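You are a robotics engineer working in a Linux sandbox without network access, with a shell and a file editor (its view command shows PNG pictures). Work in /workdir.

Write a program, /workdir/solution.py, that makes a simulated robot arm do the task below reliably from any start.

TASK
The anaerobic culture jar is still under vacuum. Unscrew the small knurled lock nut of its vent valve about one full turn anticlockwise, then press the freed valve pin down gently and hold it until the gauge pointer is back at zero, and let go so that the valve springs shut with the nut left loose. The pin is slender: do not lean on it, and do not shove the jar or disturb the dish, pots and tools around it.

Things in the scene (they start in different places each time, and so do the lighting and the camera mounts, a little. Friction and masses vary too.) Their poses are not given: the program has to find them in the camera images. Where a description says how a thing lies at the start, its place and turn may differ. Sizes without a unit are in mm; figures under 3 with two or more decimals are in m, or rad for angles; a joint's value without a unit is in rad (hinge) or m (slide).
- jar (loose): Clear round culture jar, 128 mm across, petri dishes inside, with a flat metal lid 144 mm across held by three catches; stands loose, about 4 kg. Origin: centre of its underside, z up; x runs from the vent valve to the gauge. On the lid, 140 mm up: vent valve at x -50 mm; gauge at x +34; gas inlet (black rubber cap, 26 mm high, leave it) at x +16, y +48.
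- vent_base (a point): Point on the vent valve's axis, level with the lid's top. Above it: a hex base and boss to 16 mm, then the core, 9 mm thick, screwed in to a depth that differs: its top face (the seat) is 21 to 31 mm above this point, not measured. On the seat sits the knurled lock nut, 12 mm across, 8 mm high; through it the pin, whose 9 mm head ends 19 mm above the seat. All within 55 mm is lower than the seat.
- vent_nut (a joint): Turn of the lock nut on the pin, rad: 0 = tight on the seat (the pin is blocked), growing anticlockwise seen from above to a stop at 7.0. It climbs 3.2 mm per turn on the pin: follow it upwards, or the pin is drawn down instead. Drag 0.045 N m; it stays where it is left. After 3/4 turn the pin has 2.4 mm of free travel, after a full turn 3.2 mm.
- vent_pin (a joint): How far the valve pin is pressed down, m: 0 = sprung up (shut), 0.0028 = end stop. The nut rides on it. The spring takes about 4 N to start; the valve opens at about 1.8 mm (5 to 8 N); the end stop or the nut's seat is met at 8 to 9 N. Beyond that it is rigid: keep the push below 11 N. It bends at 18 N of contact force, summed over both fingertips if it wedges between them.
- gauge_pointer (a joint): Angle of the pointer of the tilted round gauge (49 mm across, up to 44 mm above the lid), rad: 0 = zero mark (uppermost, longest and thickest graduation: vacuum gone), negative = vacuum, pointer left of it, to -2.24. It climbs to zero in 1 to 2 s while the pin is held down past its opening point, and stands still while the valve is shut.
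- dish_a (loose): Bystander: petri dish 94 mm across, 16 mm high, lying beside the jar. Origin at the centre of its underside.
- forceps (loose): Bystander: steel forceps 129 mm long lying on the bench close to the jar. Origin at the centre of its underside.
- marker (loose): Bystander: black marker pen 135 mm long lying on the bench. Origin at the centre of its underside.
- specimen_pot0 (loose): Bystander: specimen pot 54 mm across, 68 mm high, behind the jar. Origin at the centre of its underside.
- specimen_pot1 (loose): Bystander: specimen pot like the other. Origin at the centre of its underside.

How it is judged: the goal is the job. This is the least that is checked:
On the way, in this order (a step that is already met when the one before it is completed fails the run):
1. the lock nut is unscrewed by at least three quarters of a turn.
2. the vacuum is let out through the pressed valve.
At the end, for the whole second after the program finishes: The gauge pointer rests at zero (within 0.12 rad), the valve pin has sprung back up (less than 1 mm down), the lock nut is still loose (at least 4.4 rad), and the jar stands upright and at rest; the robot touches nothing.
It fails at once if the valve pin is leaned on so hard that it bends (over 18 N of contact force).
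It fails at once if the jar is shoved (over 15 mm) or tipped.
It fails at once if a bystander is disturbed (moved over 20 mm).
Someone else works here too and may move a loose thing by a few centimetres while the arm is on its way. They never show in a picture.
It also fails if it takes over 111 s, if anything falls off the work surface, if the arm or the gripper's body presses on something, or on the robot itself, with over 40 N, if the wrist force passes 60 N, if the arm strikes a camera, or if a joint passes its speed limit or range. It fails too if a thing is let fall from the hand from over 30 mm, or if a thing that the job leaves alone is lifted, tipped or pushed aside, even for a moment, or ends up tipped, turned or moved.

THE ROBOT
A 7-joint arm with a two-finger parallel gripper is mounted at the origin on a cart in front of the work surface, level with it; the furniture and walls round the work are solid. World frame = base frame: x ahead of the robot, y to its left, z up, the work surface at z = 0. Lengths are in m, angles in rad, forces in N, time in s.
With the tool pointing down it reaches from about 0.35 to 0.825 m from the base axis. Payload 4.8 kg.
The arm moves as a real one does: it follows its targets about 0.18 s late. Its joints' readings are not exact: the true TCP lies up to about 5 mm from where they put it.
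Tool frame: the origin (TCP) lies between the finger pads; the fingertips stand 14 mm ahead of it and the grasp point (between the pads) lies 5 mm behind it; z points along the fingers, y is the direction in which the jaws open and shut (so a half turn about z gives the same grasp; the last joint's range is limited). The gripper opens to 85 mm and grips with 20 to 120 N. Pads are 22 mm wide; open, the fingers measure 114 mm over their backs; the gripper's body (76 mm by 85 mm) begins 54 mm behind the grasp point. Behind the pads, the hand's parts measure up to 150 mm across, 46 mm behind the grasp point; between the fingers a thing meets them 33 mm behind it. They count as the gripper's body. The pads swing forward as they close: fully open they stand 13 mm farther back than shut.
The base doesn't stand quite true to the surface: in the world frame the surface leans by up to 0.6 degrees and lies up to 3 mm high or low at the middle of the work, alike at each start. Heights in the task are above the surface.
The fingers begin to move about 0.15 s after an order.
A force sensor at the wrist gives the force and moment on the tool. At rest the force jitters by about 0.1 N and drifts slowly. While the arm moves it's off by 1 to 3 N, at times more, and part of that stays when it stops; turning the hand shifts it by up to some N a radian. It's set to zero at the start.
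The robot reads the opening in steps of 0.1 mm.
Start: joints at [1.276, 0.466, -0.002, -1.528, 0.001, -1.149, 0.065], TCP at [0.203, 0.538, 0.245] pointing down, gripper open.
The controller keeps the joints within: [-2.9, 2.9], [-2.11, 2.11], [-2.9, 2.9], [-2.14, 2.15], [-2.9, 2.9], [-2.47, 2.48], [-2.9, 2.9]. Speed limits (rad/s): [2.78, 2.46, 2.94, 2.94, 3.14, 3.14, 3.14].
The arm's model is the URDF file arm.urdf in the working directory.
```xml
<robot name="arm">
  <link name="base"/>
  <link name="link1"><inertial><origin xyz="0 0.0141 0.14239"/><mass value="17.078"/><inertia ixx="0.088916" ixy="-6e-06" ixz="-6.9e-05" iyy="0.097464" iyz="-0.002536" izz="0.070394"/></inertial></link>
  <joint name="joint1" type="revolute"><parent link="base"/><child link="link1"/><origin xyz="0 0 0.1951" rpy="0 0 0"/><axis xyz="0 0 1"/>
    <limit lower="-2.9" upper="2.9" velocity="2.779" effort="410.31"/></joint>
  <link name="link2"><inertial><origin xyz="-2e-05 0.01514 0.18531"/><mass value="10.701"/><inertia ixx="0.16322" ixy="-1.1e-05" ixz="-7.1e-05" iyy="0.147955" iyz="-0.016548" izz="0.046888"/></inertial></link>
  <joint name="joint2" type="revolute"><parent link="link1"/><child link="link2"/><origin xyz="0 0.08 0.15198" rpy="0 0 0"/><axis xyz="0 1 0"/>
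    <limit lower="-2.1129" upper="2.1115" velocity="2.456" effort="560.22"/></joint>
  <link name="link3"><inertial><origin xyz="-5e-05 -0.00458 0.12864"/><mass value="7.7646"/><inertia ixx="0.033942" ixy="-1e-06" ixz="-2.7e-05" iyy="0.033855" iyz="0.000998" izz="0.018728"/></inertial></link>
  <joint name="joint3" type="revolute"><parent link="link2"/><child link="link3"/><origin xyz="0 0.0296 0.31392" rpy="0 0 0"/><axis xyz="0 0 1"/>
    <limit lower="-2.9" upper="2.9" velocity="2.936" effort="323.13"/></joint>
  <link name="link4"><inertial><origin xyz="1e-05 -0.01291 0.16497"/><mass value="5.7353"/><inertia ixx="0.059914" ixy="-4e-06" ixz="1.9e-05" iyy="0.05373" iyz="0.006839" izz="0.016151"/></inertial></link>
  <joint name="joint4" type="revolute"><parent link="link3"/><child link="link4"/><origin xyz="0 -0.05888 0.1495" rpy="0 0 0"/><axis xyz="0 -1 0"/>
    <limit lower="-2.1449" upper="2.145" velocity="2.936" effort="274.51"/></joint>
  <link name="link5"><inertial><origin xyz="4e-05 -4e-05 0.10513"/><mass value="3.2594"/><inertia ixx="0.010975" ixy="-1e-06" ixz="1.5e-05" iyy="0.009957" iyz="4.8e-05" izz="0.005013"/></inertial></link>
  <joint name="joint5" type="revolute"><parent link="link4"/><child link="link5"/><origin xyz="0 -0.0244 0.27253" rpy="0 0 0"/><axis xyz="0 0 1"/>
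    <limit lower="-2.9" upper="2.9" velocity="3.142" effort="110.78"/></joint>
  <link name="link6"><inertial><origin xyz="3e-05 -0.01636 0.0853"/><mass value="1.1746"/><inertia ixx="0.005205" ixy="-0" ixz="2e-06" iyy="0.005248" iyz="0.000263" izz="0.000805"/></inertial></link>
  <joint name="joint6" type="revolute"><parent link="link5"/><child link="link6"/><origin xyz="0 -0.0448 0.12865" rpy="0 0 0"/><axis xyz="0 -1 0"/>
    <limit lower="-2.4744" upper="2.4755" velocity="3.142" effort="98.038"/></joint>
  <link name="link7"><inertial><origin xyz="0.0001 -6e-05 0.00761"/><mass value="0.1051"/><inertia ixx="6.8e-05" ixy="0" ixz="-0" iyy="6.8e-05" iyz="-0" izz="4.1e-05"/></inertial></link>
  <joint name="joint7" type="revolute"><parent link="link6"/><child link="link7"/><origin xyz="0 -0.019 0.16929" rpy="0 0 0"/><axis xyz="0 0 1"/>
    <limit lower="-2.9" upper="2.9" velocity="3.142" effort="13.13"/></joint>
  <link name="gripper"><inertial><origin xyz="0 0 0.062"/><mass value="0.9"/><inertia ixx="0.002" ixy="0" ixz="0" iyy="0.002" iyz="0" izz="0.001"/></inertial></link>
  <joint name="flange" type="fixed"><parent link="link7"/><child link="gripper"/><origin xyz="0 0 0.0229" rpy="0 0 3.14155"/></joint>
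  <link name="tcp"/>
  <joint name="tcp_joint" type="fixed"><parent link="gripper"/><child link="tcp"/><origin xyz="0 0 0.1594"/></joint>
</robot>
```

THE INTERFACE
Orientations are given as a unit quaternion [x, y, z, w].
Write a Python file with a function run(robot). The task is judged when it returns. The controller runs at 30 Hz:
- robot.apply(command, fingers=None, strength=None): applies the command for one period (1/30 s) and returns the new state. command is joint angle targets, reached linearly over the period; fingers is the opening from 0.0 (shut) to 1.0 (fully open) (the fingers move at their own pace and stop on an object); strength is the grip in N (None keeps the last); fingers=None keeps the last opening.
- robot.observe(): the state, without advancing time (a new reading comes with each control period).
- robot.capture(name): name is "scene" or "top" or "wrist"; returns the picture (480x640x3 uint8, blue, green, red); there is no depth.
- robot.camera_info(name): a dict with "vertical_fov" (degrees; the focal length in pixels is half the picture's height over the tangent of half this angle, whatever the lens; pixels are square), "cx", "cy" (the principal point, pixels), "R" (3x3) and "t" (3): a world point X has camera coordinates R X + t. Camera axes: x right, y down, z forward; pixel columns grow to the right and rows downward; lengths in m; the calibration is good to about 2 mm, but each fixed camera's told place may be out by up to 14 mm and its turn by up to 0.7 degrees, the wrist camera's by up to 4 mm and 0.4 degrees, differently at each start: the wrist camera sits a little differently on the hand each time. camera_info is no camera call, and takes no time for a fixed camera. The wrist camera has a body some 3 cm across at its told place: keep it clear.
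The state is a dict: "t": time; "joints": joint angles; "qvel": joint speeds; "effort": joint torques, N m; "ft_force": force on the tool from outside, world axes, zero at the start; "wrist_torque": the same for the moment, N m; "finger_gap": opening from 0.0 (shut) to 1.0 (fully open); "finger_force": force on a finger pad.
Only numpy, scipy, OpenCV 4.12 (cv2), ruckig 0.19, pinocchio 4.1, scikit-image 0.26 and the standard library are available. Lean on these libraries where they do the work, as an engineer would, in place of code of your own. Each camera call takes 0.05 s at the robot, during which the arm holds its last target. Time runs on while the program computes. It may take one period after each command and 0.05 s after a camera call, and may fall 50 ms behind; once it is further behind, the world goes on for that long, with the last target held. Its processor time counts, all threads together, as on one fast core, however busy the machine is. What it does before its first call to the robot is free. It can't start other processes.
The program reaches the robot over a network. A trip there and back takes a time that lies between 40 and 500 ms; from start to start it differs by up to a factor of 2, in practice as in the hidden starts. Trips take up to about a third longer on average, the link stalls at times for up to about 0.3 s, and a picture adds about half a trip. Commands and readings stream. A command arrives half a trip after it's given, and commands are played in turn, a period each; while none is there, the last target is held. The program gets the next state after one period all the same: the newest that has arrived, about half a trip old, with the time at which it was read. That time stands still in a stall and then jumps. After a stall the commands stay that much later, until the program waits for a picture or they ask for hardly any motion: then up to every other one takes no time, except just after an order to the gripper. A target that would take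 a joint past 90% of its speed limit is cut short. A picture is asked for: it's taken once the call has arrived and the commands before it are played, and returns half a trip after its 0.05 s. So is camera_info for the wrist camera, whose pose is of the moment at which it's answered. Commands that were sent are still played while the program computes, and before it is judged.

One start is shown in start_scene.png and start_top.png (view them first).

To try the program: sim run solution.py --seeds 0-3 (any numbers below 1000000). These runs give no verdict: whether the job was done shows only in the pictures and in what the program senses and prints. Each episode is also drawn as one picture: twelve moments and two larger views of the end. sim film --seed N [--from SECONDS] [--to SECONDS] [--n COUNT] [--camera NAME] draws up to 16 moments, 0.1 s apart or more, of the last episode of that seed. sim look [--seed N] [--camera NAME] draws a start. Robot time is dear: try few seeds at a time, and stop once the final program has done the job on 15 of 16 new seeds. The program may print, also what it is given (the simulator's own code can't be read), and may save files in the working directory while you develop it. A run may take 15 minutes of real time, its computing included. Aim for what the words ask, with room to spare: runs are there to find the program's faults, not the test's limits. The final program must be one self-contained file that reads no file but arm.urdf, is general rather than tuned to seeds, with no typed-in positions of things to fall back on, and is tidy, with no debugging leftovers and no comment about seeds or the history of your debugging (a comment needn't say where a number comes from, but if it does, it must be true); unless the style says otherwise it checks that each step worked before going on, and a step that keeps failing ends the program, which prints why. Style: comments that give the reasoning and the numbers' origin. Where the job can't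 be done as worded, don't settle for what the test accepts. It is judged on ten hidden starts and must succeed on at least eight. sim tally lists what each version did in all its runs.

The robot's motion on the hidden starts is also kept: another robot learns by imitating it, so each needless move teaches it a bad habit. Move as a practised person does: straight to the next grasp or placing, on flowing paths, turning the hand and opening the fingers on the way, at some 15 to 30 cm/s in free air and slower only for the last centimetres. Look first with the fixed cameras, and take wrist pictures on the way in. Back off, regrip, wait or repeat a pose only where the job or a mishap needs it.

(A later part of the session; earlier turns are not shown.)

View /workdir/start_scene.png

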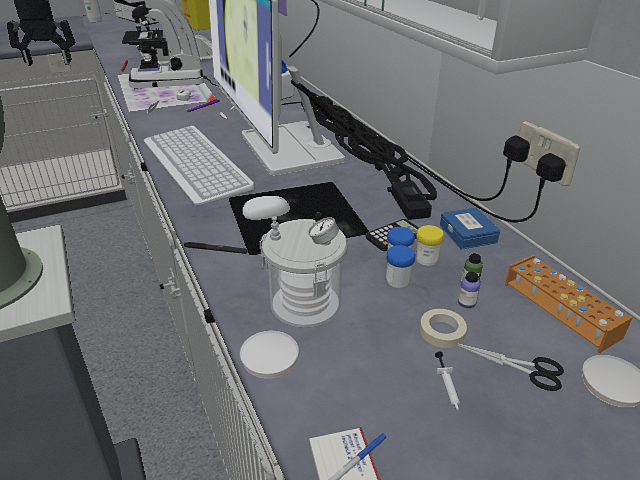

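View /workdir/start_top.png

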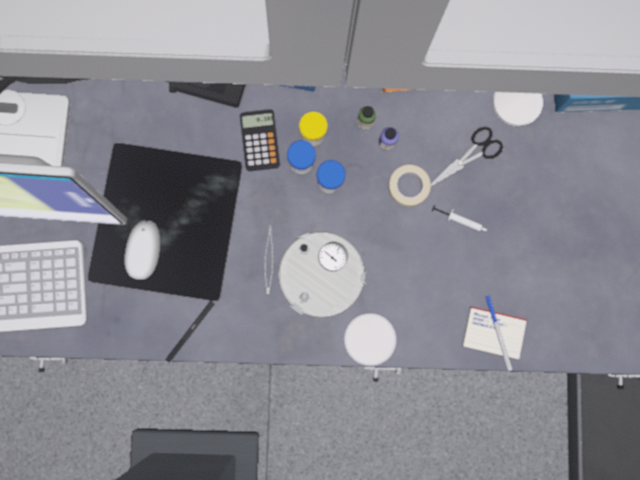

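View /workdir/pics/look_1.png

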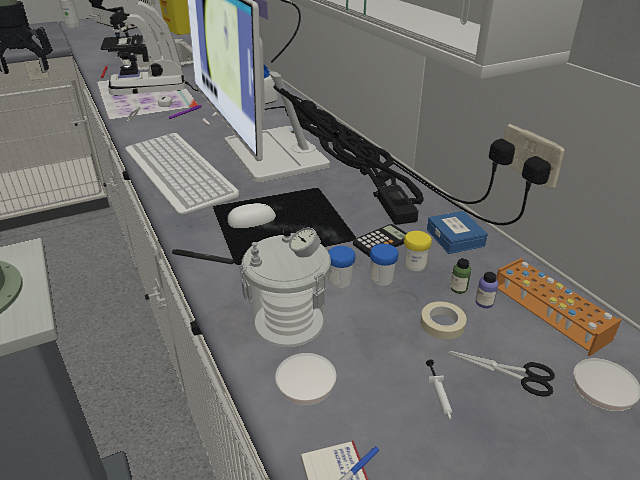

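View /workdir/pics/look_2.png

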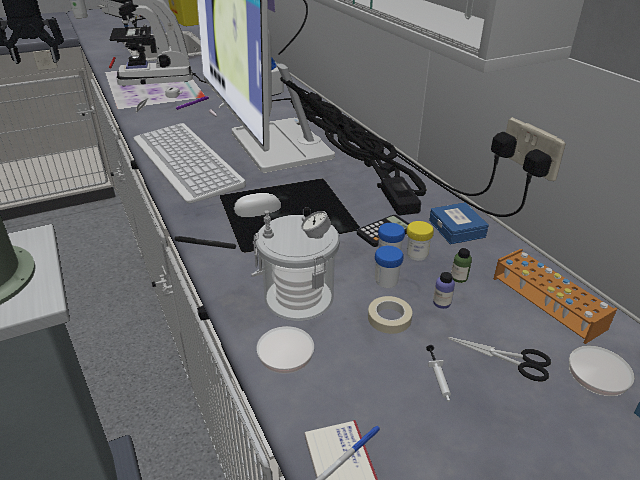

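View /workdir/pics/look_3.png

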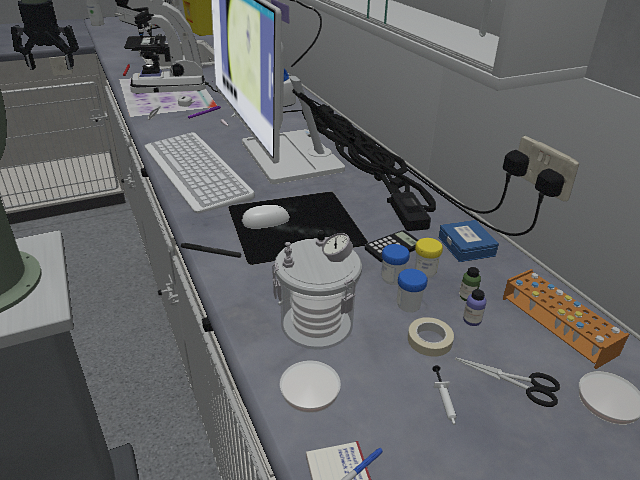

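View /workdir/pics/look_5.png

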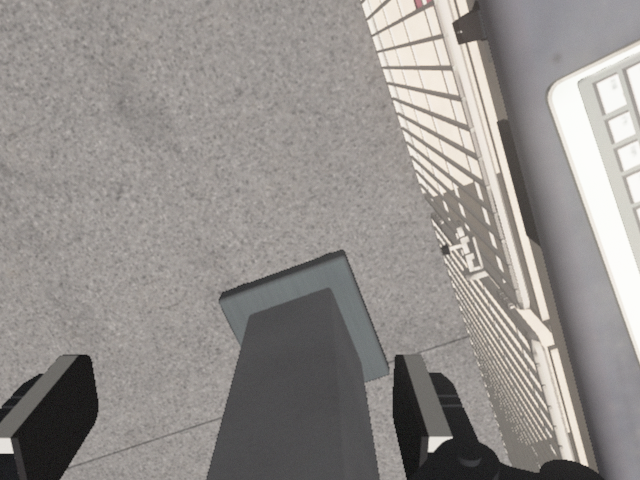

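```bash
cd /workdir; mkdir -p dev; cat > dev/probe.py <<'E'
import numpy as np, cv2, pinocchio as pin, time
np.set_printoptions(precision=4,suppress=True)
def run(robot):
    m=pin.buildModelFromUrdf('arm.urdf'); d=m.createData()
    s=robot.observe(); print(s)
    pin.framesForwardKinematics(m,d,np.array(s['joints'])); T=d.oMf[m.getFrameId('tcp')].homogeneous; print(T)
    for n in ['scene','top','wrist']:
        c=robot.camera_info(n); R=np.array(c['R']); t=np.array(c['t'])
        print(n,c['vertical_fov'],c['cx'],c['cy'],'\n',R,-R.T@t, robot.observe()['t'], c.keys())
    C=np.eye(4);C[:3,:3]=R.T;C[:3,3]=-R.T@t
    print(np.linalg.inv(T)@C)
    q=np.array(s['joints'])
    for i in range(40):
        s=robot.apply(q,fingers=0.0); print(round(s['t'],3),round(s['finger_gap'],4),s['finger_force'],np.array(s['ft_force']))
    cv2.imwrite('dev/w_shut.png',robot.capture('wrist'))
    print(robot.observe()['t'])
E
sim run dev/probe.py --seeds 1
for s in 0 1 2 3 4 5 6 7 8 9 10 11; do f=$(sim look --seed $s --camera top | awk '{print $2}'); cp $f dev/top_$s.png; done
python3 -c "
import cv2,numpy as np
I=[cv2.imread(f'dev/top_{s}.png')[150:400,180:480] for s in range(12)]
cv2.imwrite('dev/m.png',np.vstack([np.hstack(I[i*4:i*4+4]) for i in range(3)]))"
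```

View /workdir/dev/m.png

View /workdir/dev/w_shut.png

```text
seed 1: ran (3.11 s)
  peaks (forces smoothed over 0.04 s; joint_speed as a share of its limit): {'wrist_N': 0.1, 'joint_speed': 0.0}
  printed:
    {'t': 0.0, 'joints': array([ 1.2764,  0.4662, -0.0015, -1.5282,  0.0009, -1.1487,  0.0646]), 'qvel': array([-0.0014, -0.0001,  0.0016,  0.0014,  0.001 ,  0.0011,  0.0006]), 'effort': array([  0.241 , -96.5805,  -4.4769,  27.304 ,  -1.1831,  -0.002 ,
             0.031 ]), 'ft_force': array([0., 0., 0.]), 'wrist_torque': array([ 0.0039, -0.0089,  0.0026]), 'finger_force': 0.0, 'finger_gap': 1.0003747072599531}
    [[ 0.3529  0.9357 -0.0005  0.2028]
     [ 0.9357 -0.3529 -0.0014  0.5376]
     [-0.0015 -0.     -1.      0.2446]
     [ 0.      0.      0.      1.    ]]
    scene 48.24053456299492 319.3848388038085 235.53637990692147 
     [[ 0.891  -0.454   0.0016]
     [-0.2495 -0.4925 -0.8338]
     [ 0.3793  0.7425 -0.5521]] [ 0.2529 -0.9875  0.6457] 0.0 dict_keys(['vertical_fov', 'cx', 'cy', 'R', 't'])
    top 34.718665903029645 309.28425795827894 239.484810870299 
     [[-0.0189 -0.9998  0.0011]
     [-0.9917  0.0186 -0.1272]
     [ 0.1271 -0.0035 -0.9919]] [ 0.4002 -0.2696  1.4114] 0.0 dict_keys(['vertical_fov', 'cx', 'cy', 'R', 't'])
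    wrist 49.55768254321535 314.04626277157064 246.00940118029837 
     [[ 0.9355 -0.3534 -0.0003]
     [-0.3343 -0.8853  0.3233]
     [-0.1146 -0.3024 -0.9463]] [0.2489 0.6099 0.373 ] 0.0917 dict_keys(['vertical_fov', 'cx', 'cy', 'R', 't'])
    [[-0.0005 -0.9468 -0.3219  0.0838]
     [ 1.     -0.0004 -0.0005  0.0176]
     [ 0.0003 -0.3219  0.9468 -0.1285]
     [ 0.      0.      0.      1.    ]]
    0.125 1.0004 0.0 [ 0.0617  0.3151 -0.0095]
    0.158 1.0004 0.0 [ 0.0265  0.1699 -0.0461]
    0.192 1.0004 0.0 [ 0.036  -0.0138 -0.0204]
    0.225 1.0004 0.0 [-0.0713 -0.1171 -0.1462]
    0.25 1.0004 0.0 [-0.0475  0.0108 -0.2651]
    0.283 1.0004 0.0 [ 0.1039 -0.0531  0.0999]
    0.308 1.0004 0.0 [ 0.0386  0.1718 -0.056 ]
    0.342 1.0004 0.0 [ 0.1679 -0.165   0.2312]
    0.392 1.0004 0.0 [-0.0536 -0.0601 -0.0456]
    0.425 0.9727 0.0 [-0.0274  0.0806 -0.3379]
    0.433 0.9603 0.0 [-0.1361  0.0106 -0.2784]
    0.458 0.9216 0.0 [-0.2564 -0.2282 -0.159 ]
    0.492 0.8705 0.0 [-0.0283 -0.2248 -0.1458]
    0.542 0.7904 0.0 [ 0.0919  0.2324 -0.033 ]
    0.567 0.7475 0.0 [0.0652 0.0865 0.0956]
    0.6 0.6909 0.0 [-0.0226 -0.1066  0.1453]
    0.658 0.59 0.0 [ 0.113  -0.0485 -0.1123]
    0.675 0.5596 0.0 [-0.2314  0.0234 -0.0972]
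    0.675 0.5596 0.0 [-0.2314  0.0234 -0.0972]
    0.708 0.5002 0.0 [-0.0488  0.0438 -0.1235]
    0.792 0.3454 0.0 [-0.064   0.1806  0.0369]
    0.817 0.2998 0.0 [-0.1145  0.1595 -0.0209]
    0.85 0.2363 0.0 [-0.0696  0.0559  0.2273]
    0.892 0.1589 0.0 [ 0.0947 -0.0949 -0.1877]
    0.925 0.0981 0.0 [-0.0999  0.1266  0.0788]
    0.925 0.0981 0.0 [-0.0999  0.1266  0.0788]
    0.958 0.0401 0.0 [-0.0258  0.2011  0.0076]
    1.025 0.0 0.0 [-0.1769  0.0369 -0.164 ]
    1.058 0.0 0.0 [ 0.0787 -0.1402  0.0069]
    1.092 0.0 0.0 [-0.0466  0.1194  0.2441]
    1.108 0.0 0.0 [-0.2214  0.1987  0.1326]
    1.142 0.0 0.0 [-0.2152 -0.0699 -0.1635]
    1.192 0.0 0.0 [-0.1976 -0.0698 -0.1444]
    1.225 0.0 0.0 [-0.0895 -0.1153 -0.0599]
    1.25 0.0 0.0 [ 0.0527 -0.1883  0.1592]
    1.283 0.0 0.0 [-0.0745  0.064   0.0551]
    1.325 0.0 0.0 [-0.2274  0.3477  0.047 ]
    1.358 0.0 0.0 [-0.074   0.0022 -0.1586]
    1.375 0.0 0.0 [-0.1184  0.143   0.0541]
    1.408 0.0 0.0 [-0.0331  0.0698  0.0182]
    1.7167
seed 1 drawn, picture: /workdir/pics/film_1_1.png
1 run
```

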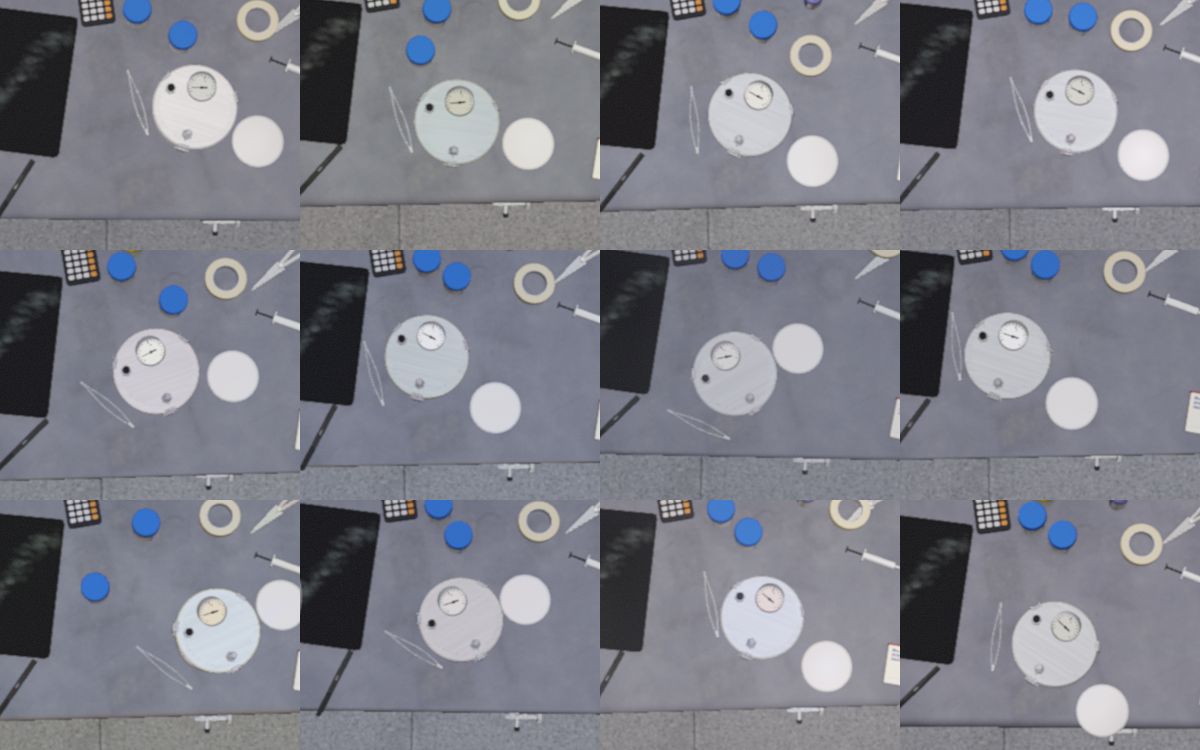

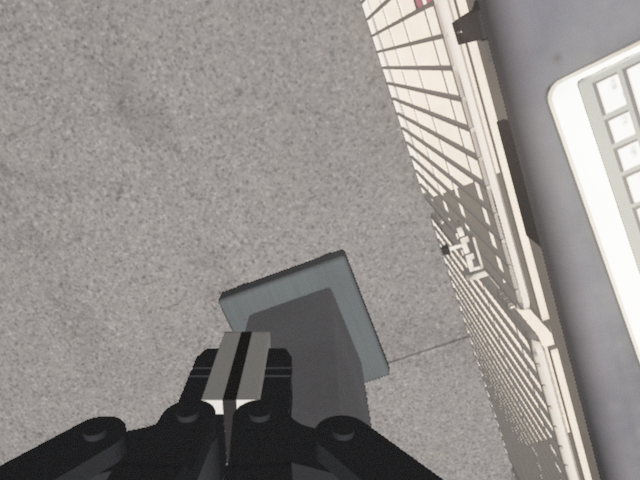

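```bash
cd /workdir; cat > dev/t1.py <<'E'
import numpy as np, cv2
np.set_printoptions(precision=3,suppress=True)
def cam(fov,cx,cy,R,C): return dict(f=240/np.tan(np.radians(fov/2)),c=np.array([cx,cy]),R=np.array(R),C=np.array(C))
S=cam(48.24,319.4,235.5,[[0.891,-0.454,0.0016],[-0.2495,-0.4925,-0.8338],[0.3793,0.7425,-0.5521]],[0.2529,-0.9875,0.6457])
T=cam(34.7187,309.3,239.5,[[-0.0189,-0.9998,0.0011],[-0.9917,0.0186,-0.1272],[0.1271,-0.0035,-0.9919]],[0.4002,-0.2696,1.4114])
def ray(c,u): d=c['R'].T@np.r_[(np.array(u)-c['c'])/c['f'],1]; return d
def onz(c,u,z): d=ray(c,u); return c['C']+d*(z-c['C'][2])/d[2]
for n,u,z in [('monbase',(252,178),0),('monbase',(328,164),0),('mon corner',(260,158),.08),('mon corner',(260,158),.12),('mon far',(197,92),.1),('lid',(286,262),.14),('wall',(520,262),0)]: print(n,onz(S,u,z))
print(onz(T,(336,271),.14))
E
python3 dev/t1.py; cp dev/top_1.png dev/m.png
```

View /workdir/pics/film_1_1.png

```text
monbase [ 0.663  0.202 -0.   ]
monbase [0.878 0.186 0.   ]
mon corner [0.668 0.145 0.08 ]
mon corner [0.638 0.065 0.12 ]
mon far [0.655 0.633 0.1  ]
lid [ 0.518 -0.351  0.14 ]
wall [ 1.016 -0.39   0.   ]
[ 0.51  -0.317  0.14 ]
```

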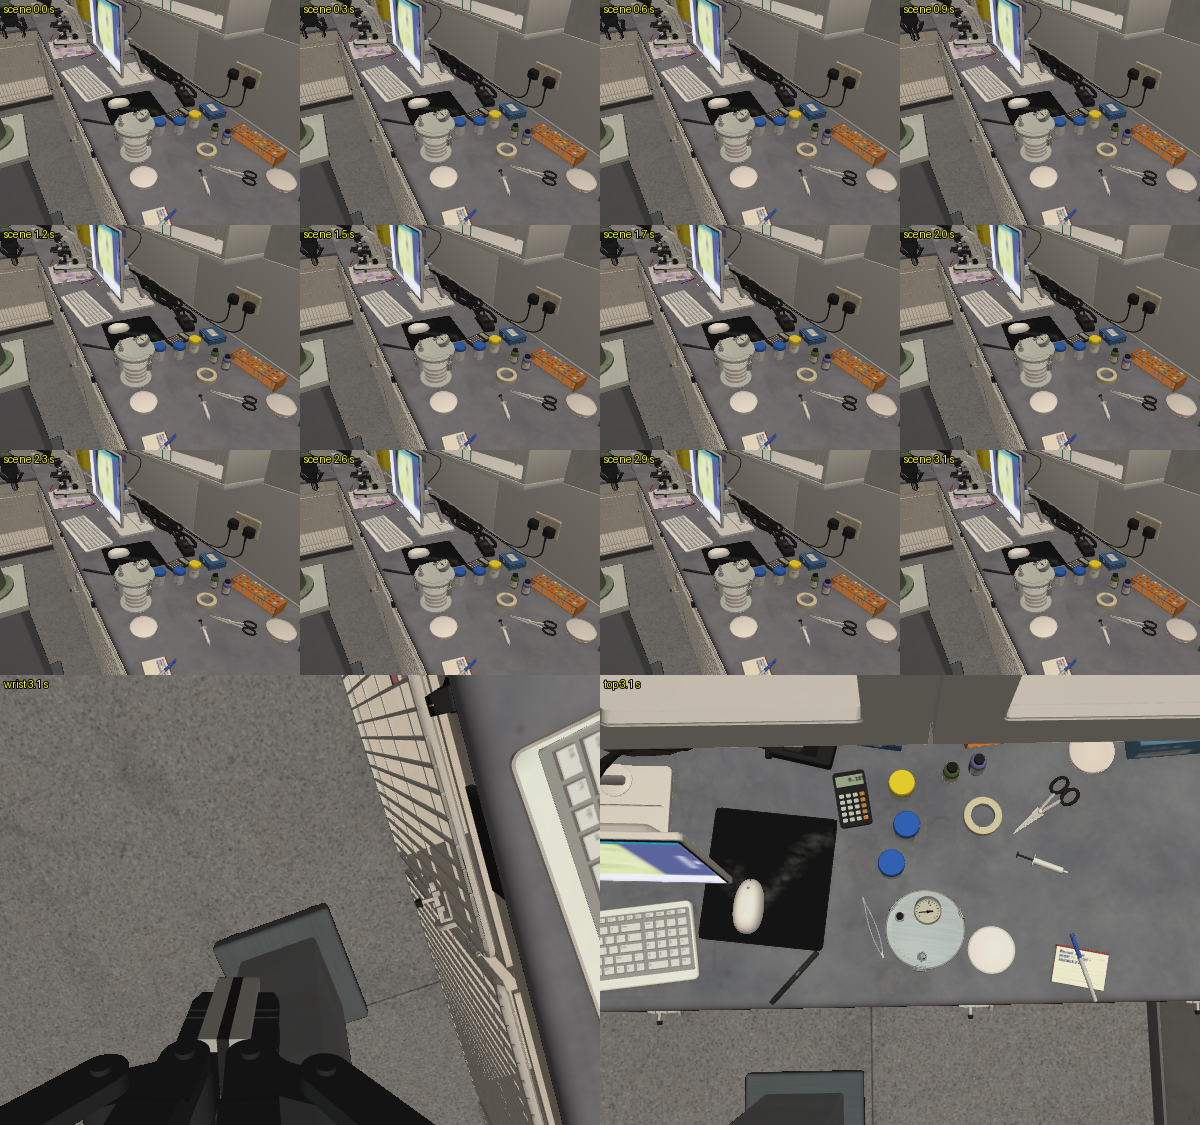

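```bash
cd /workdir; cat > dev/base.py <<'E'
import numpy as np, cv2, pinocchio as pin, pickle, time
np.set_printoptions(precision=4,suppress=True,linewidth=150)
M=pin.buildModelFromUrdf('arm.urdf'); D=M.createData(); F=M.getFrameId('tcp')
def fk(q):
    pin.framesForwardKinematics(M,D,np.asarray(q,float)); return D.oMf[F].homogeneous.copy()
def ik(p,q7,q0):
    q=np.array(q0,float); q[6]=q7; q[2]=0; idx=[0,1,3,4,5]
    for _ in range(20):
        T=fk(q); e=np.r_[p-T[:3,3],np.cross(T[:3,2],[0,0,-1])[:2]]
        if np.abs(e).max()<1e-7: break
        J=pin.computeFrameJacobian(M,D,q,F,pin.LOCAL_WORLD_ALIGNED)[:5][:,idx]
        q[idx]+=np.linalg.solve(J,e)
    return q
def camera(c):
    f=240/np.tan(np.radians(c['vertical_fov']/2)); K=np.array([[f,0,c['cx']],[0,f,c['cy']],[0,0,1]])
    T=np.eye(4); T[:3,:3]=c['R']; T[:3,3]=c['t']; return K,np.linalg.inv(T)
def proj(K,T,X):
    x=(np.asarray(X)-T[:3,3])@T[:3,:3]@K.T; return x[...,:2]/x[...,2:]
def coarse(img,K,T):
    g=cv2.cvtColor(img,cv2.COLOR_BGR2GRAY).astype(np.float32)
    xs=np.arange(.25,.85,.002); ys=np.arange(-.7,.2,.002)
    X=np.stack(np.broadcast_arrays(xs[:,None],ys[None],.14),-1); u=proj(K,T,X).astype(np.float32)
    r=cv2.remap(g,u[...,0],u[...,1],cv2.INTER_LINEAR)
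    d=np.hypot(*np.mgrid[-42:43,-42:43])*2
    a=((d>60)&(d<70))*1.; b=((d>74)&(d<84))*1.
    s=cv2.filter2D(r,-1,a/a.sum()-b/b.sum()); i,j=np.unravel_index(s.argmax(),s.shape); c=np.array([xs[i],ys[j]])
    an=np.radians(np.arange(0,360)); P=np.c_[c[0]+.0506*np.cos(an),c[1]+.0506*np.sin(an),an*0+.16]
    u=proj(K,T,P).astype(np.float32); v=cv2.remap(cv2.GaussianBlur(g,(0,0),2),u[None,:,0],u[None,:,1],1)[0]
    return c,an[v.argmin()]-np.arctan2(48,16)
E
cat dev/base.py > dev/collect.py; cat >> dev/collect.py <<'E'
def run(robot):
    s=robot.observe(); q=np.array(s['joints']); L=[]; log=[]
    def snap(n,tag):
        im=robot.capture(n); c=robot.camera_info(n); s=robot.observe(); L.append(dict(tag=tag,im=im,c=c,s=s)); return im,c
    im,c=snap('top','top'); snap('wrist','w0')
    c,yaw=coarse(im,*camera(c)); print(c,yaw)
    v=c-.05*np.array([np.cos(yaw),np.sin(yaw)])
    def go(p,q7,T,f=None,bow=0,wait=15):
        nonlocal q
        p0=fk(q)[:3,3]; a0=q[6]; n=int(T*30)
        for i in range(1,n+1+wait):
            u=min(i/n,1); u=u**3*(10-15*u+6*u*u)
            q=ik(p0+(p-p0)*u+np.array([bow,0,0])*4*u*(1-u),a0+(q7-a0)*u,q); s=robot.apply(q,fingers=f); log.append((q,s))
    go(np.r_[v,.30],1.3,4,bow=.07); snap('wrist','a')
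    go(np.r_[v,.24],1.3,1.5,f=.4); snap('wrist','b')
    go(np.r_[v,.225],2.85,2); snap('wrist','c')
    go(np.r_[v,.225],0,3);snap('wrist','d')
    go(np.r_[v,.225],-1.4,2,f=0);snap('wrist','e');snap('scene','s')
    go(np.r_[v,.225],-2.85,2,f=.4);snap('wrist','f')
    pickle.dump((L,log,v,yaw),open('dev/c_%d.pkl'%(abs(v[1])*1e4),'wb'))
E
sim run dev/collect.py --seeds 1-2; ls dev
python3 -c "
import pickle,glob,cv2,numpy as np
f=sorted(glob.glob('dev/c_*.pkl'))[0]
L=pickle.load(open(f,'rb'))[0]
I=[l['im'] for l in L if l['tag'] in 'abcdef']
cv2.imwrite('dev/m.png',np.vstack([np.hstack(I[i*2:i*2+2]) for i in range(3)]))"
```

View /workdir/dev/m.png

```text
seed 1: ran (22.78 s)
  peaks (forces smoothed over 0.04 s; joint_speed as a share of its limit): {'wrist_N': 0.49, 'joint_speed': 0.56}
  printed:
    [ 0.51  -0.318] -0.13203505112188352
seed 2: ran (24.04 s)
  peaks (forces smoothed over 0.04 s; joint_speed as a share of its limit): {'wrist_N': 0.58, 'joint_speed': 0.56}
  printed:
    [ 0.55 -0.31] -0.46364760900080615
seed 1 drawn, picture: /workdir/pics/film_3_1.png
seed 2 drawn, picture: /workdir/pics/film_3_2.png
2 run
base.py
c_2876.pkl
c_3114.pkl
collect.py
m.png
probe.py
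t1.py
top_0.png
top_1.png
top_10.png
top_11.png
top_2.png
top_3.png
top_4.png
top_5.png
top_6.png
top_7.png
top_8.png
top_9.png
w_shut.png
```

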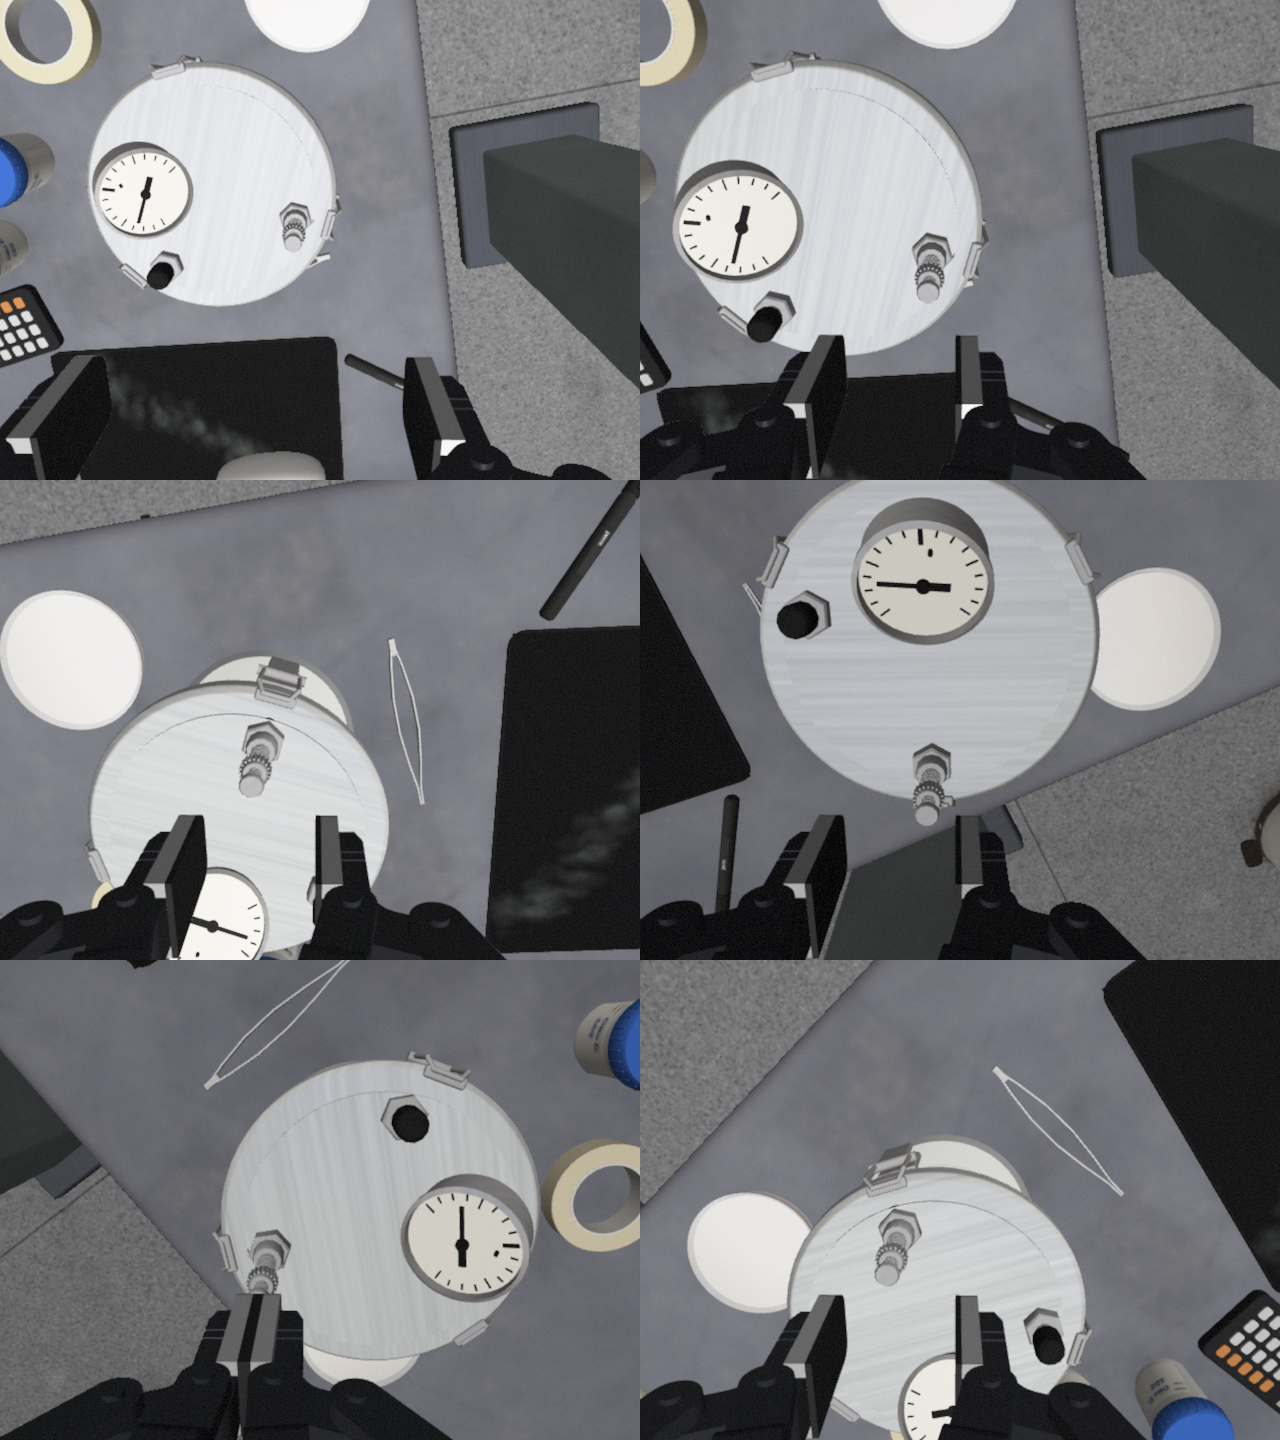

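```bash
cd /workdir; cat > dev/t2.py <<'E'
import sys; sys.path.insert(0,'dev')
from base import *
import glob
rows=[]
for f in sorted(glob.glob('dev/c_*.pkl')):
    L,log,v,yaw=pickle.load(open(f,'rb')); r=[]
    for l in L:
        if l['tag'] in ('top','s'): continue
        K,T=camera(l['c']); H=np.linalg.inv(fk(l['s']['joints']))@T
        print(l['tag'],H[:3,3],H[:3,2],K[0,0],K[:2,2],l['s']['finger_gap'],l['s']['ft_force'],l['s']['wrist_torque'])
        if l['tag'] in 'abcd':
            u=proj(K,T,np.r_[v,.165]).astype(int)
            r.append(cv2.resize(l['im'][u[1]-55:u[1]+55,u[0]-45:u[0]+45],None,fx=4,fy=4,interpolation=cv2.INTER_CUBIC))
    rows.append(np.hstack(r))
    print(np.std([s['joints'] for q,s in log[-4:]],0), log[-1][0]-log[-1][1]['joints'])
    for q,s in log[::12]: print(round(s['t'],2),s['ft_force'],s['joints'][6].round(2),q[6].round(2),(fk(s['joints'])-fk(q))[:3,3]*1e3)
cv2.imwrite('dev/m.png',np.vstack(rows))
cv2.imwrite('dev/m2.png',np.vstack([cv2.resize(l['im'][310:480,100:420],None,fx=4,fy=4,interpolation=cv2.INTER_CUBIC) for l in L if l['tag'] in 'bc']))
E
python3 dev/t2.py
```

View /workdir/dev/m.png

View /workdir/dev/m2.png

```text
w0 [ 0.0838  0.0176 -0.1285] [-0.3219 -0.0005  0.9468] 519.9117401056006 [314.0463 246.0094] 1.0003747072599531 [-0.0002 -0.1829  0.0544] [ 0.0016 -0.0042 -0.0036]
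a [ 0.0838  0.0176 -0.1285] [-0.3219 -0.0005  0.9468] 519.9117401056006 [314.0463 246.0094] 1.0003747072599531 [-1.3162  0.4331  0.3437] [-0.0068 -0.0076 -0.006 ]
b [ 0.0838  0.0176 -0.1285] [-0.3219 -0.0005  0.9468] 519.9117401056006 [314.0463 246.0094] 0.39932084309133486 [-1.1     0.2151  0.0974] [-0.0088 -0.0198 -0.002 ]
c [ 0.0838  0.0176 -0.1285] [-0.3219 -0.0004  0.9468] 519.9117401056006 [314.0463 246.0094] 0.39932084309133486 [-0.6164  0.8778  0.3857] [-0.003   0.0001  0.0124]
d [ 0.0838  0.0176 -0.1285] [-0.3219 -0.0005  0.9468] 519.9117401056006 [314.0463 246.0094] 0.39932084309133486 [-0.8364 -0.1724  0.0647] [-0.0021 -0.0097 -0.0107]
e [ 0.0838  0.0176 -0.1285] [-0.3219 -0.0005  0.9468] 519.9117401056006 [314.0463 246.0094] 0.0 [-0.1018  0.1788  0.1829] [-0.0025  0.0035 -0.0078]
f [ 0.0838  0.0176 -0.1285] [-0.3219 -0.0005  0.9468] 519.9117401056006 [314.0463 246.0094] 0.39932084309133486 [0.1746 0.1301 0.1292] [-0.0058  0.0022  0.0013]
[0.     0.0001 0.     0.     0.     0.     0.001 ] [ 0.      0.0006  0.0003 -0.      0.0006 -0.     -0.0015]
0.9 [-0.1683  0.2557  0.2639] 0.06 0.06 [-0.0003 -0.0024 -0.0011]
1.31 [ 0.1073 -0.3305 -0.0136] 0.06 0.08 [-6.2053  8.899  -0.3296]
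1.69 [-0.0632 -0.2542 -0.7884] 0.08 0.14 [-31.2564  45.5679  -3.0287]
2.1 [ 0.5662  0.4754 -0.9119] 0.14 0.28 [-57.6482  92.2754  -5.9901]
2.51 [ 0.3735 -0.2378  1.0774] 0.28 0.47 [-70.2018 131.6089  -7.956 ]
2.88 [-1.8407  0.9093 -0.6186] 0.45 0.7 [-70.3072 166.1767  -9.6053]
3.29 [ 0.1293 -2.3412 -2.0116] 0.69 0.93 [-49.5933 158.5938 -11.5378]
3.7 [-0.4664 -2.4153  0.8801] 0.92 1.11 [-28.1719 130.633   -7.9239]
4.1 [-0.9073 -0.8855 -0.141 ] 1.1 1.24 [-13.0592  88.3218  -5.7748]
4.49 [-3.3224  1.571   1.1854] 1.23 1.29 [-6.252  42.0958 -2.5587]
4.91 [-1.1982 -0.3024 -0.6224] 1.29 1.3 [-0.3215  6.9624 -1.3885]
5.3 [-1.2665  0.6239 -0.283 ] 1.3 1.3 [0.0552 0.4997 1.0103]
6.35 [-1.3184  0.6301  0.3368] 1.3 1.3 [-0.1855 -0.1619  4.4118]
6.73 [ 0.2282  0.5853 -0.2176] 1.3 1.3 [ 1.9556 -1.2096 27.2148]
7.15 [0.1363 0.4113 0.9467] 1.3 1.3 [-0.0387 -0.233  23.9901]
7.55 [-0.6425  0.1462  0.285 ] 1.3 1.3 [-0.2243  0.0729  5.4285]
7.94 [-1.024   0.1914 -0.0724] 1.3 1.3 [0.2561 0.0769 0.2248]
9.0 [-1.0124  0.3212 -0.0121] 1.3 1.36 [0.1937 0.1106 0.6459]
9.34 [-0.7655  0.7737  0.8371] 1.34 1.71 [0.1079 0.1479 3.7472]
9.78 [-1.8972 -0.5896 -0.2253] 1.67 2.27 [0.2598 0.0775 5.6247]
10.2 [-1.7238 -0.718   0.267 ] 2.16 2.72 [0.258  0.0807 5.239 ]
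10.57 [-0.4339  1.0434 -0.7534] 2.61 2.85 [0.1664 0.1288 1.9431]
10.97 [-0.4573  1.0605  0.0619] 2.83 2.85 [ 0.1304  0.1462 -0.1988]
12.03 [-0.2017  0.7219  0.2914] 2.85 2.84 [-0.049   0.1028 -0.2504]
12.42 [-0.3017  0.9746  0.4904] 2.84 2.66 [-0.047   0.1065 -0.2494]
12.78 [0.3645 1.6046 0.197 ] 2.7 2.2 [-0.0475  0.1084 -0.2497]
13.22 [-0.7238  0.0957 -0.4997] 2.25 1.54 [-0.0478  0.1046 -0.2481]
13.62 [-1.3797 -1.5775  1.4185] 1.59 0.85 [-0.0486  0.1062 -0.2482]
13.97 [-1.1548  0.6217  1.1352] 0.98 0.31 [-0.0508  0.1067 -0.2533]
14.43 [-0.3419 -1.0038  0.3963] 0.35 0.04 [-0.05    0.1021 -0.2499]
14.82 [-1.2258 -0.2977 -0.0118] 0.06 0.0 [-0.0505  0.1077 -0.2523]
15.23 [-1.0441 -0.264   0.1677] 0.0 0.0 [-0.0467  0.1063 -0.246 ]
16.21 [-0.8615 -0.2319  0.1944] 0.0 -0.05 [-0.051   0.1045 -0.2509]
16.62 [-1.4054 -0.0256 -0.3507] -0.06 -0.37 [-0.0479  0.1067 -0.249 ]
17.01 [ 0.7725 -0.7088 -0.098 ] -0.37 -0.87 [-0.0492  0.1078 -0.2509]
17.41 [-0.4011  0.7748  0.2984] -0.74 -1.28 [-0.0474  0.1077 -0.2486]
17.77 [-0.676  -0.8878 -1.0738] -1.16 -1.4 [-0.0509  0.1046 -0.2501]
18.2 [ 0.1455 -0.4913  0.4112] -1.38 -1.4 [-0.0467  0.1074 -0.2473]
19.73 [-0.0983 -0.1522  0.1463] -1.4 -1.42 [-0.2104 -0.3257 -0.164 ]
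20.12 [0.0888 0.039  0.2971] -1.41 -1.67 [-0.2117 -0.3291 -0.1623]
20.52 [-0.7989  0.0826 -0.9539] -1.62 -2.17 [-0.2132 -0.3289 -0.1645]
20.93 [ 0.7639 -0.3208  0.7631] -2.1 -2.64 [-0.208  -0.3275 -0.1611]
21.34 [-0.0541  0.8005  0.3695] -2.6 -2.84 [-0.2162 -0.3308 -0.1687]
21.75 [-0.3273  0.1886  0.2513] -2.83 -2.85 [-0.2123 -0.3266 -0.164 ]
w0 [ 0.0838  0.0176 -0.1285] [-0.3219 -0.0005  0.9468] 519.9117401056006 [314.0463 246.0094] 1.0003747072599531 [-0.1845  0.1103  0.072 ] [-0.0053  0.0024  0.0011]
a [ 0.0838  0.0176 -0.1285] [-0.3219 -0.0005  0.9468] 519.9117401056006 [314.0463 246.0094] 1.0003747072599531 [-1.967   2.9402  0.2259] [ 0.0007  0.008  -0.0569]
b [ 0.0838  0.0176 -0.1285] [-0.3219 -0.0005  0.9468] 519.9117401056006 [314.0463 246.0094] 0.39932084309133486 [-2.0183  2.8341  0.1368] [ 0.0041  0.009  -0.055 ]
c [ 0.0838  0.0176 -0.1285] [-0.3219 -0.0005  0.9468] 519.9117401056006 [314.0463 246.0094] 0.39932084309133486 [ 0.4847  2.7598 -0.0005] [ 0.0087 -0.0037 -0.0479]
d [ 0.0838  0.0176 -0.1285] [-0.3219 -0.0005  0.9468] 519.9117401056006 [314.0463 246.0094] 0.39932084309133486 [-2.5374  0.5529  0.1216] [-0.0165  0.0124 -0.0188]
e [ 0.0838  0.0176 -0.1285] [-0.3219 -0.0005  0.9468] 519.9117401056006 [314.0463 246.0094] 0.0 [-0.1474 -0.2774  0.1072] [-0.0061 -0.0038 -0.0042]
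f [ 0.0838  0.0176 -0.1285] [-0.3219 -0.0005  0.9468] 519.9117401056006 [314.0463 246.0094] 0.39932084309133486 [0.7823 1.3657 0.2152] [ 0.0069 -0.0079 -0.0215]
[0.     0.     0.     0.     0.     0.     0.0003] [-0.      0.0007  0.0003 -0.      0.0006 -0.     -0.0003]
0.68 [-0.2286  0.016  -0.0375] 0.06 0.06 [-0.0002  0.007  -0.    ]
1.1 [-0.3931 -0.115   0.0341] 0.06 0.08 [-5.7169  9.2166 -0.0072]
1.47 [ 0.1988  1.3703 -1.0425] 0.08 0.14 [-27.2484  44.2407  -3.1077]
1.9 [-0.0527  1.2934  1.8216] 0.16 0.28 [-47.3965  86.2471  -5.3468]
2.29 [1.5988 0.9799 1.8552] 0.29 0.47 [-58.0653 125.7594  -7.4382]
2.7 [-1.2759 -2.4288  2.1299] 0.49 0.7 [-49.5082 143.5147  -7.8748]
3.09 [-2.8224  0.4318 -3.2604] 0.72 0.93 [-34.3667 143.8395  -9.9469]
3.49 [-3.1274  0.1667 -1.8443] 0.94 1.11 [-18.4873 119.8316  -7.2063]
3.88 [-3.2813  1.5387 -0.9855] 1.12 1.24 [-7.6418 82.3356 -5.5649]
4.28 [-1.0395  2.6293 -0.1693] 1.24 1.29 [-3.9627 38.6503 -2.585 ]
4.68 [-1.5283  2.0806 -0.3615] 1.29 1.3 [ 0.0188  6.0813 -1.2728]
5.08 [-2.1629  2.8189  0.0469] 1.3 1.3 [0.0237 0.1984 0.7329]
6.02 [-1.9564  2.882  -0.0947] 1.3 1.3 [-0.1244 -0.202   4.5829]
6.42 [-1.1491  3.2302  0.8914] 1.3 1.3 [ 2.6871 -1.8328 25.207 ]
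6.83 [-2.417   2.9267 -0.8469] 1.3 1.3 [ 0.0062 -0.2714 22.7508]
7.22 [-2.0566  2.9979 -0.386 ] 1.3 1.3 [-0.0846  0.2454  4.7021]
7.62 [-2.1826  2.8799  0.1232] 1.3 1.3 [0.2881 0.0298 0.2676]
8.49 [-1.9702  2.7298  0.1847] 1.3 1.36 [0.2081 0.0735 0.7025]
8.88 [-2.1947  2.3219  0.2929] 1.37 1.71 [0.2323 0.0662 2.9661]
9.3 [-0.5742  3.9083  0.3902] 1.77 2.27 [0.2462 0.0587 4.6734]
9.65 [-0.2921  2.076   0.0546] 2.25 2.72 [0.2078 0.0821 4.1917]
10.09 [1.1415 2.8116 0.1318] 2.73 2.85 [0.1403 0.1206 0.7388]
10.5 [0.4325 2.599  0.2706] 2.85 2.85 [ 0.1395  0.1252 -0.2957]
11.33 [0.3193 2.7228 0.0352] 2.85 2.84 [-0.0509  0.1265 -0.3142]
11.77 [0.441  2.6089 0.3524] 2.83 2.66 [-0.0495  0.1276 -0.314 ]
12.18 [-0.621   3.2164  0.4362] 2.62 2.2 [-0.0471  0.1323 -0.3122]
12.57 [-0.1741  3.311   1.1935] 2.14 1.54 [-0.0474  0.1282 -0.3112]
12.97 [-1.1164  2.9794  1.5971] 1.47 0.85 [-0.05    0.1295 -0.3121]
13.38 [-2.3703  3.3573  0.3778] 0.79 0.31 [-0.0529  0.1307 -0.3161]
13.78 [-2.0536  0.5603  0.3528] 0.28 0.04 [-0.0446  0.1295 -0.3078]
14.17 [-1.8844  0.6334  1.477 ] 0.04 0.0 [-0.0539  0.1258 -0.3125]
14.57 [-2.8875  0.613   0.1079] 0.0 0.0 [-0.052   0.1294 -0.3146]
15.42 [-2.3768  0.585   0.1365] -0.0 -0.05 [-0.0456  0.127  -0.311 ]
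15.82 [-2.4762  0.4801 -0.7622] -0.06 -0.37 [-0.051   0.1308 -0.3129]
16.23 [-3.0192  0.7562 -0.0538] -0.37 -0.87 [-0.0523  0.1289 -0.3147]
16.63 [-1.118  -0.1017 -0.1205] -0.88 -1.28 [-0.0517  0.1296 -0.3133]
17.0 [-0.6053 -0.1885  0.8635] -1.25 -1.4 [-0.0461  0.1281 -0.3144]
17.43 [-0.464  -0.1749  0.0451] -1.4 -1.4 [-0.0501  0.1298 -0.3132]
18.62 [-0.1636  0.0499  0.0163] -1.4 -1.42 [-0.1157 -0.3643  0.4441]
19.01 [-0.5931 -0.2761  0.0539] -1.44 -1.67 [-0.115  -0.3713  0.4479]
19.37 [ 0.1514 -1.047   0.0162] -1.68 -2.17 [-0.1156 -0.3697  0.446 ]
19.81 [ 2.3443 -0.7348  0.0291] -2.23 -2.64 [-0.1151 -0.3672  0.4456]
20.19 [0.1892 2.2315 0.9137] -2.66 -2.84 [-0.1148 -0.3719  0.448 ]
20.6 [ 0.421   1.5559 -0.0487] -2.84 -2.85 [-0.1157 -0.3753  0.4462]
```

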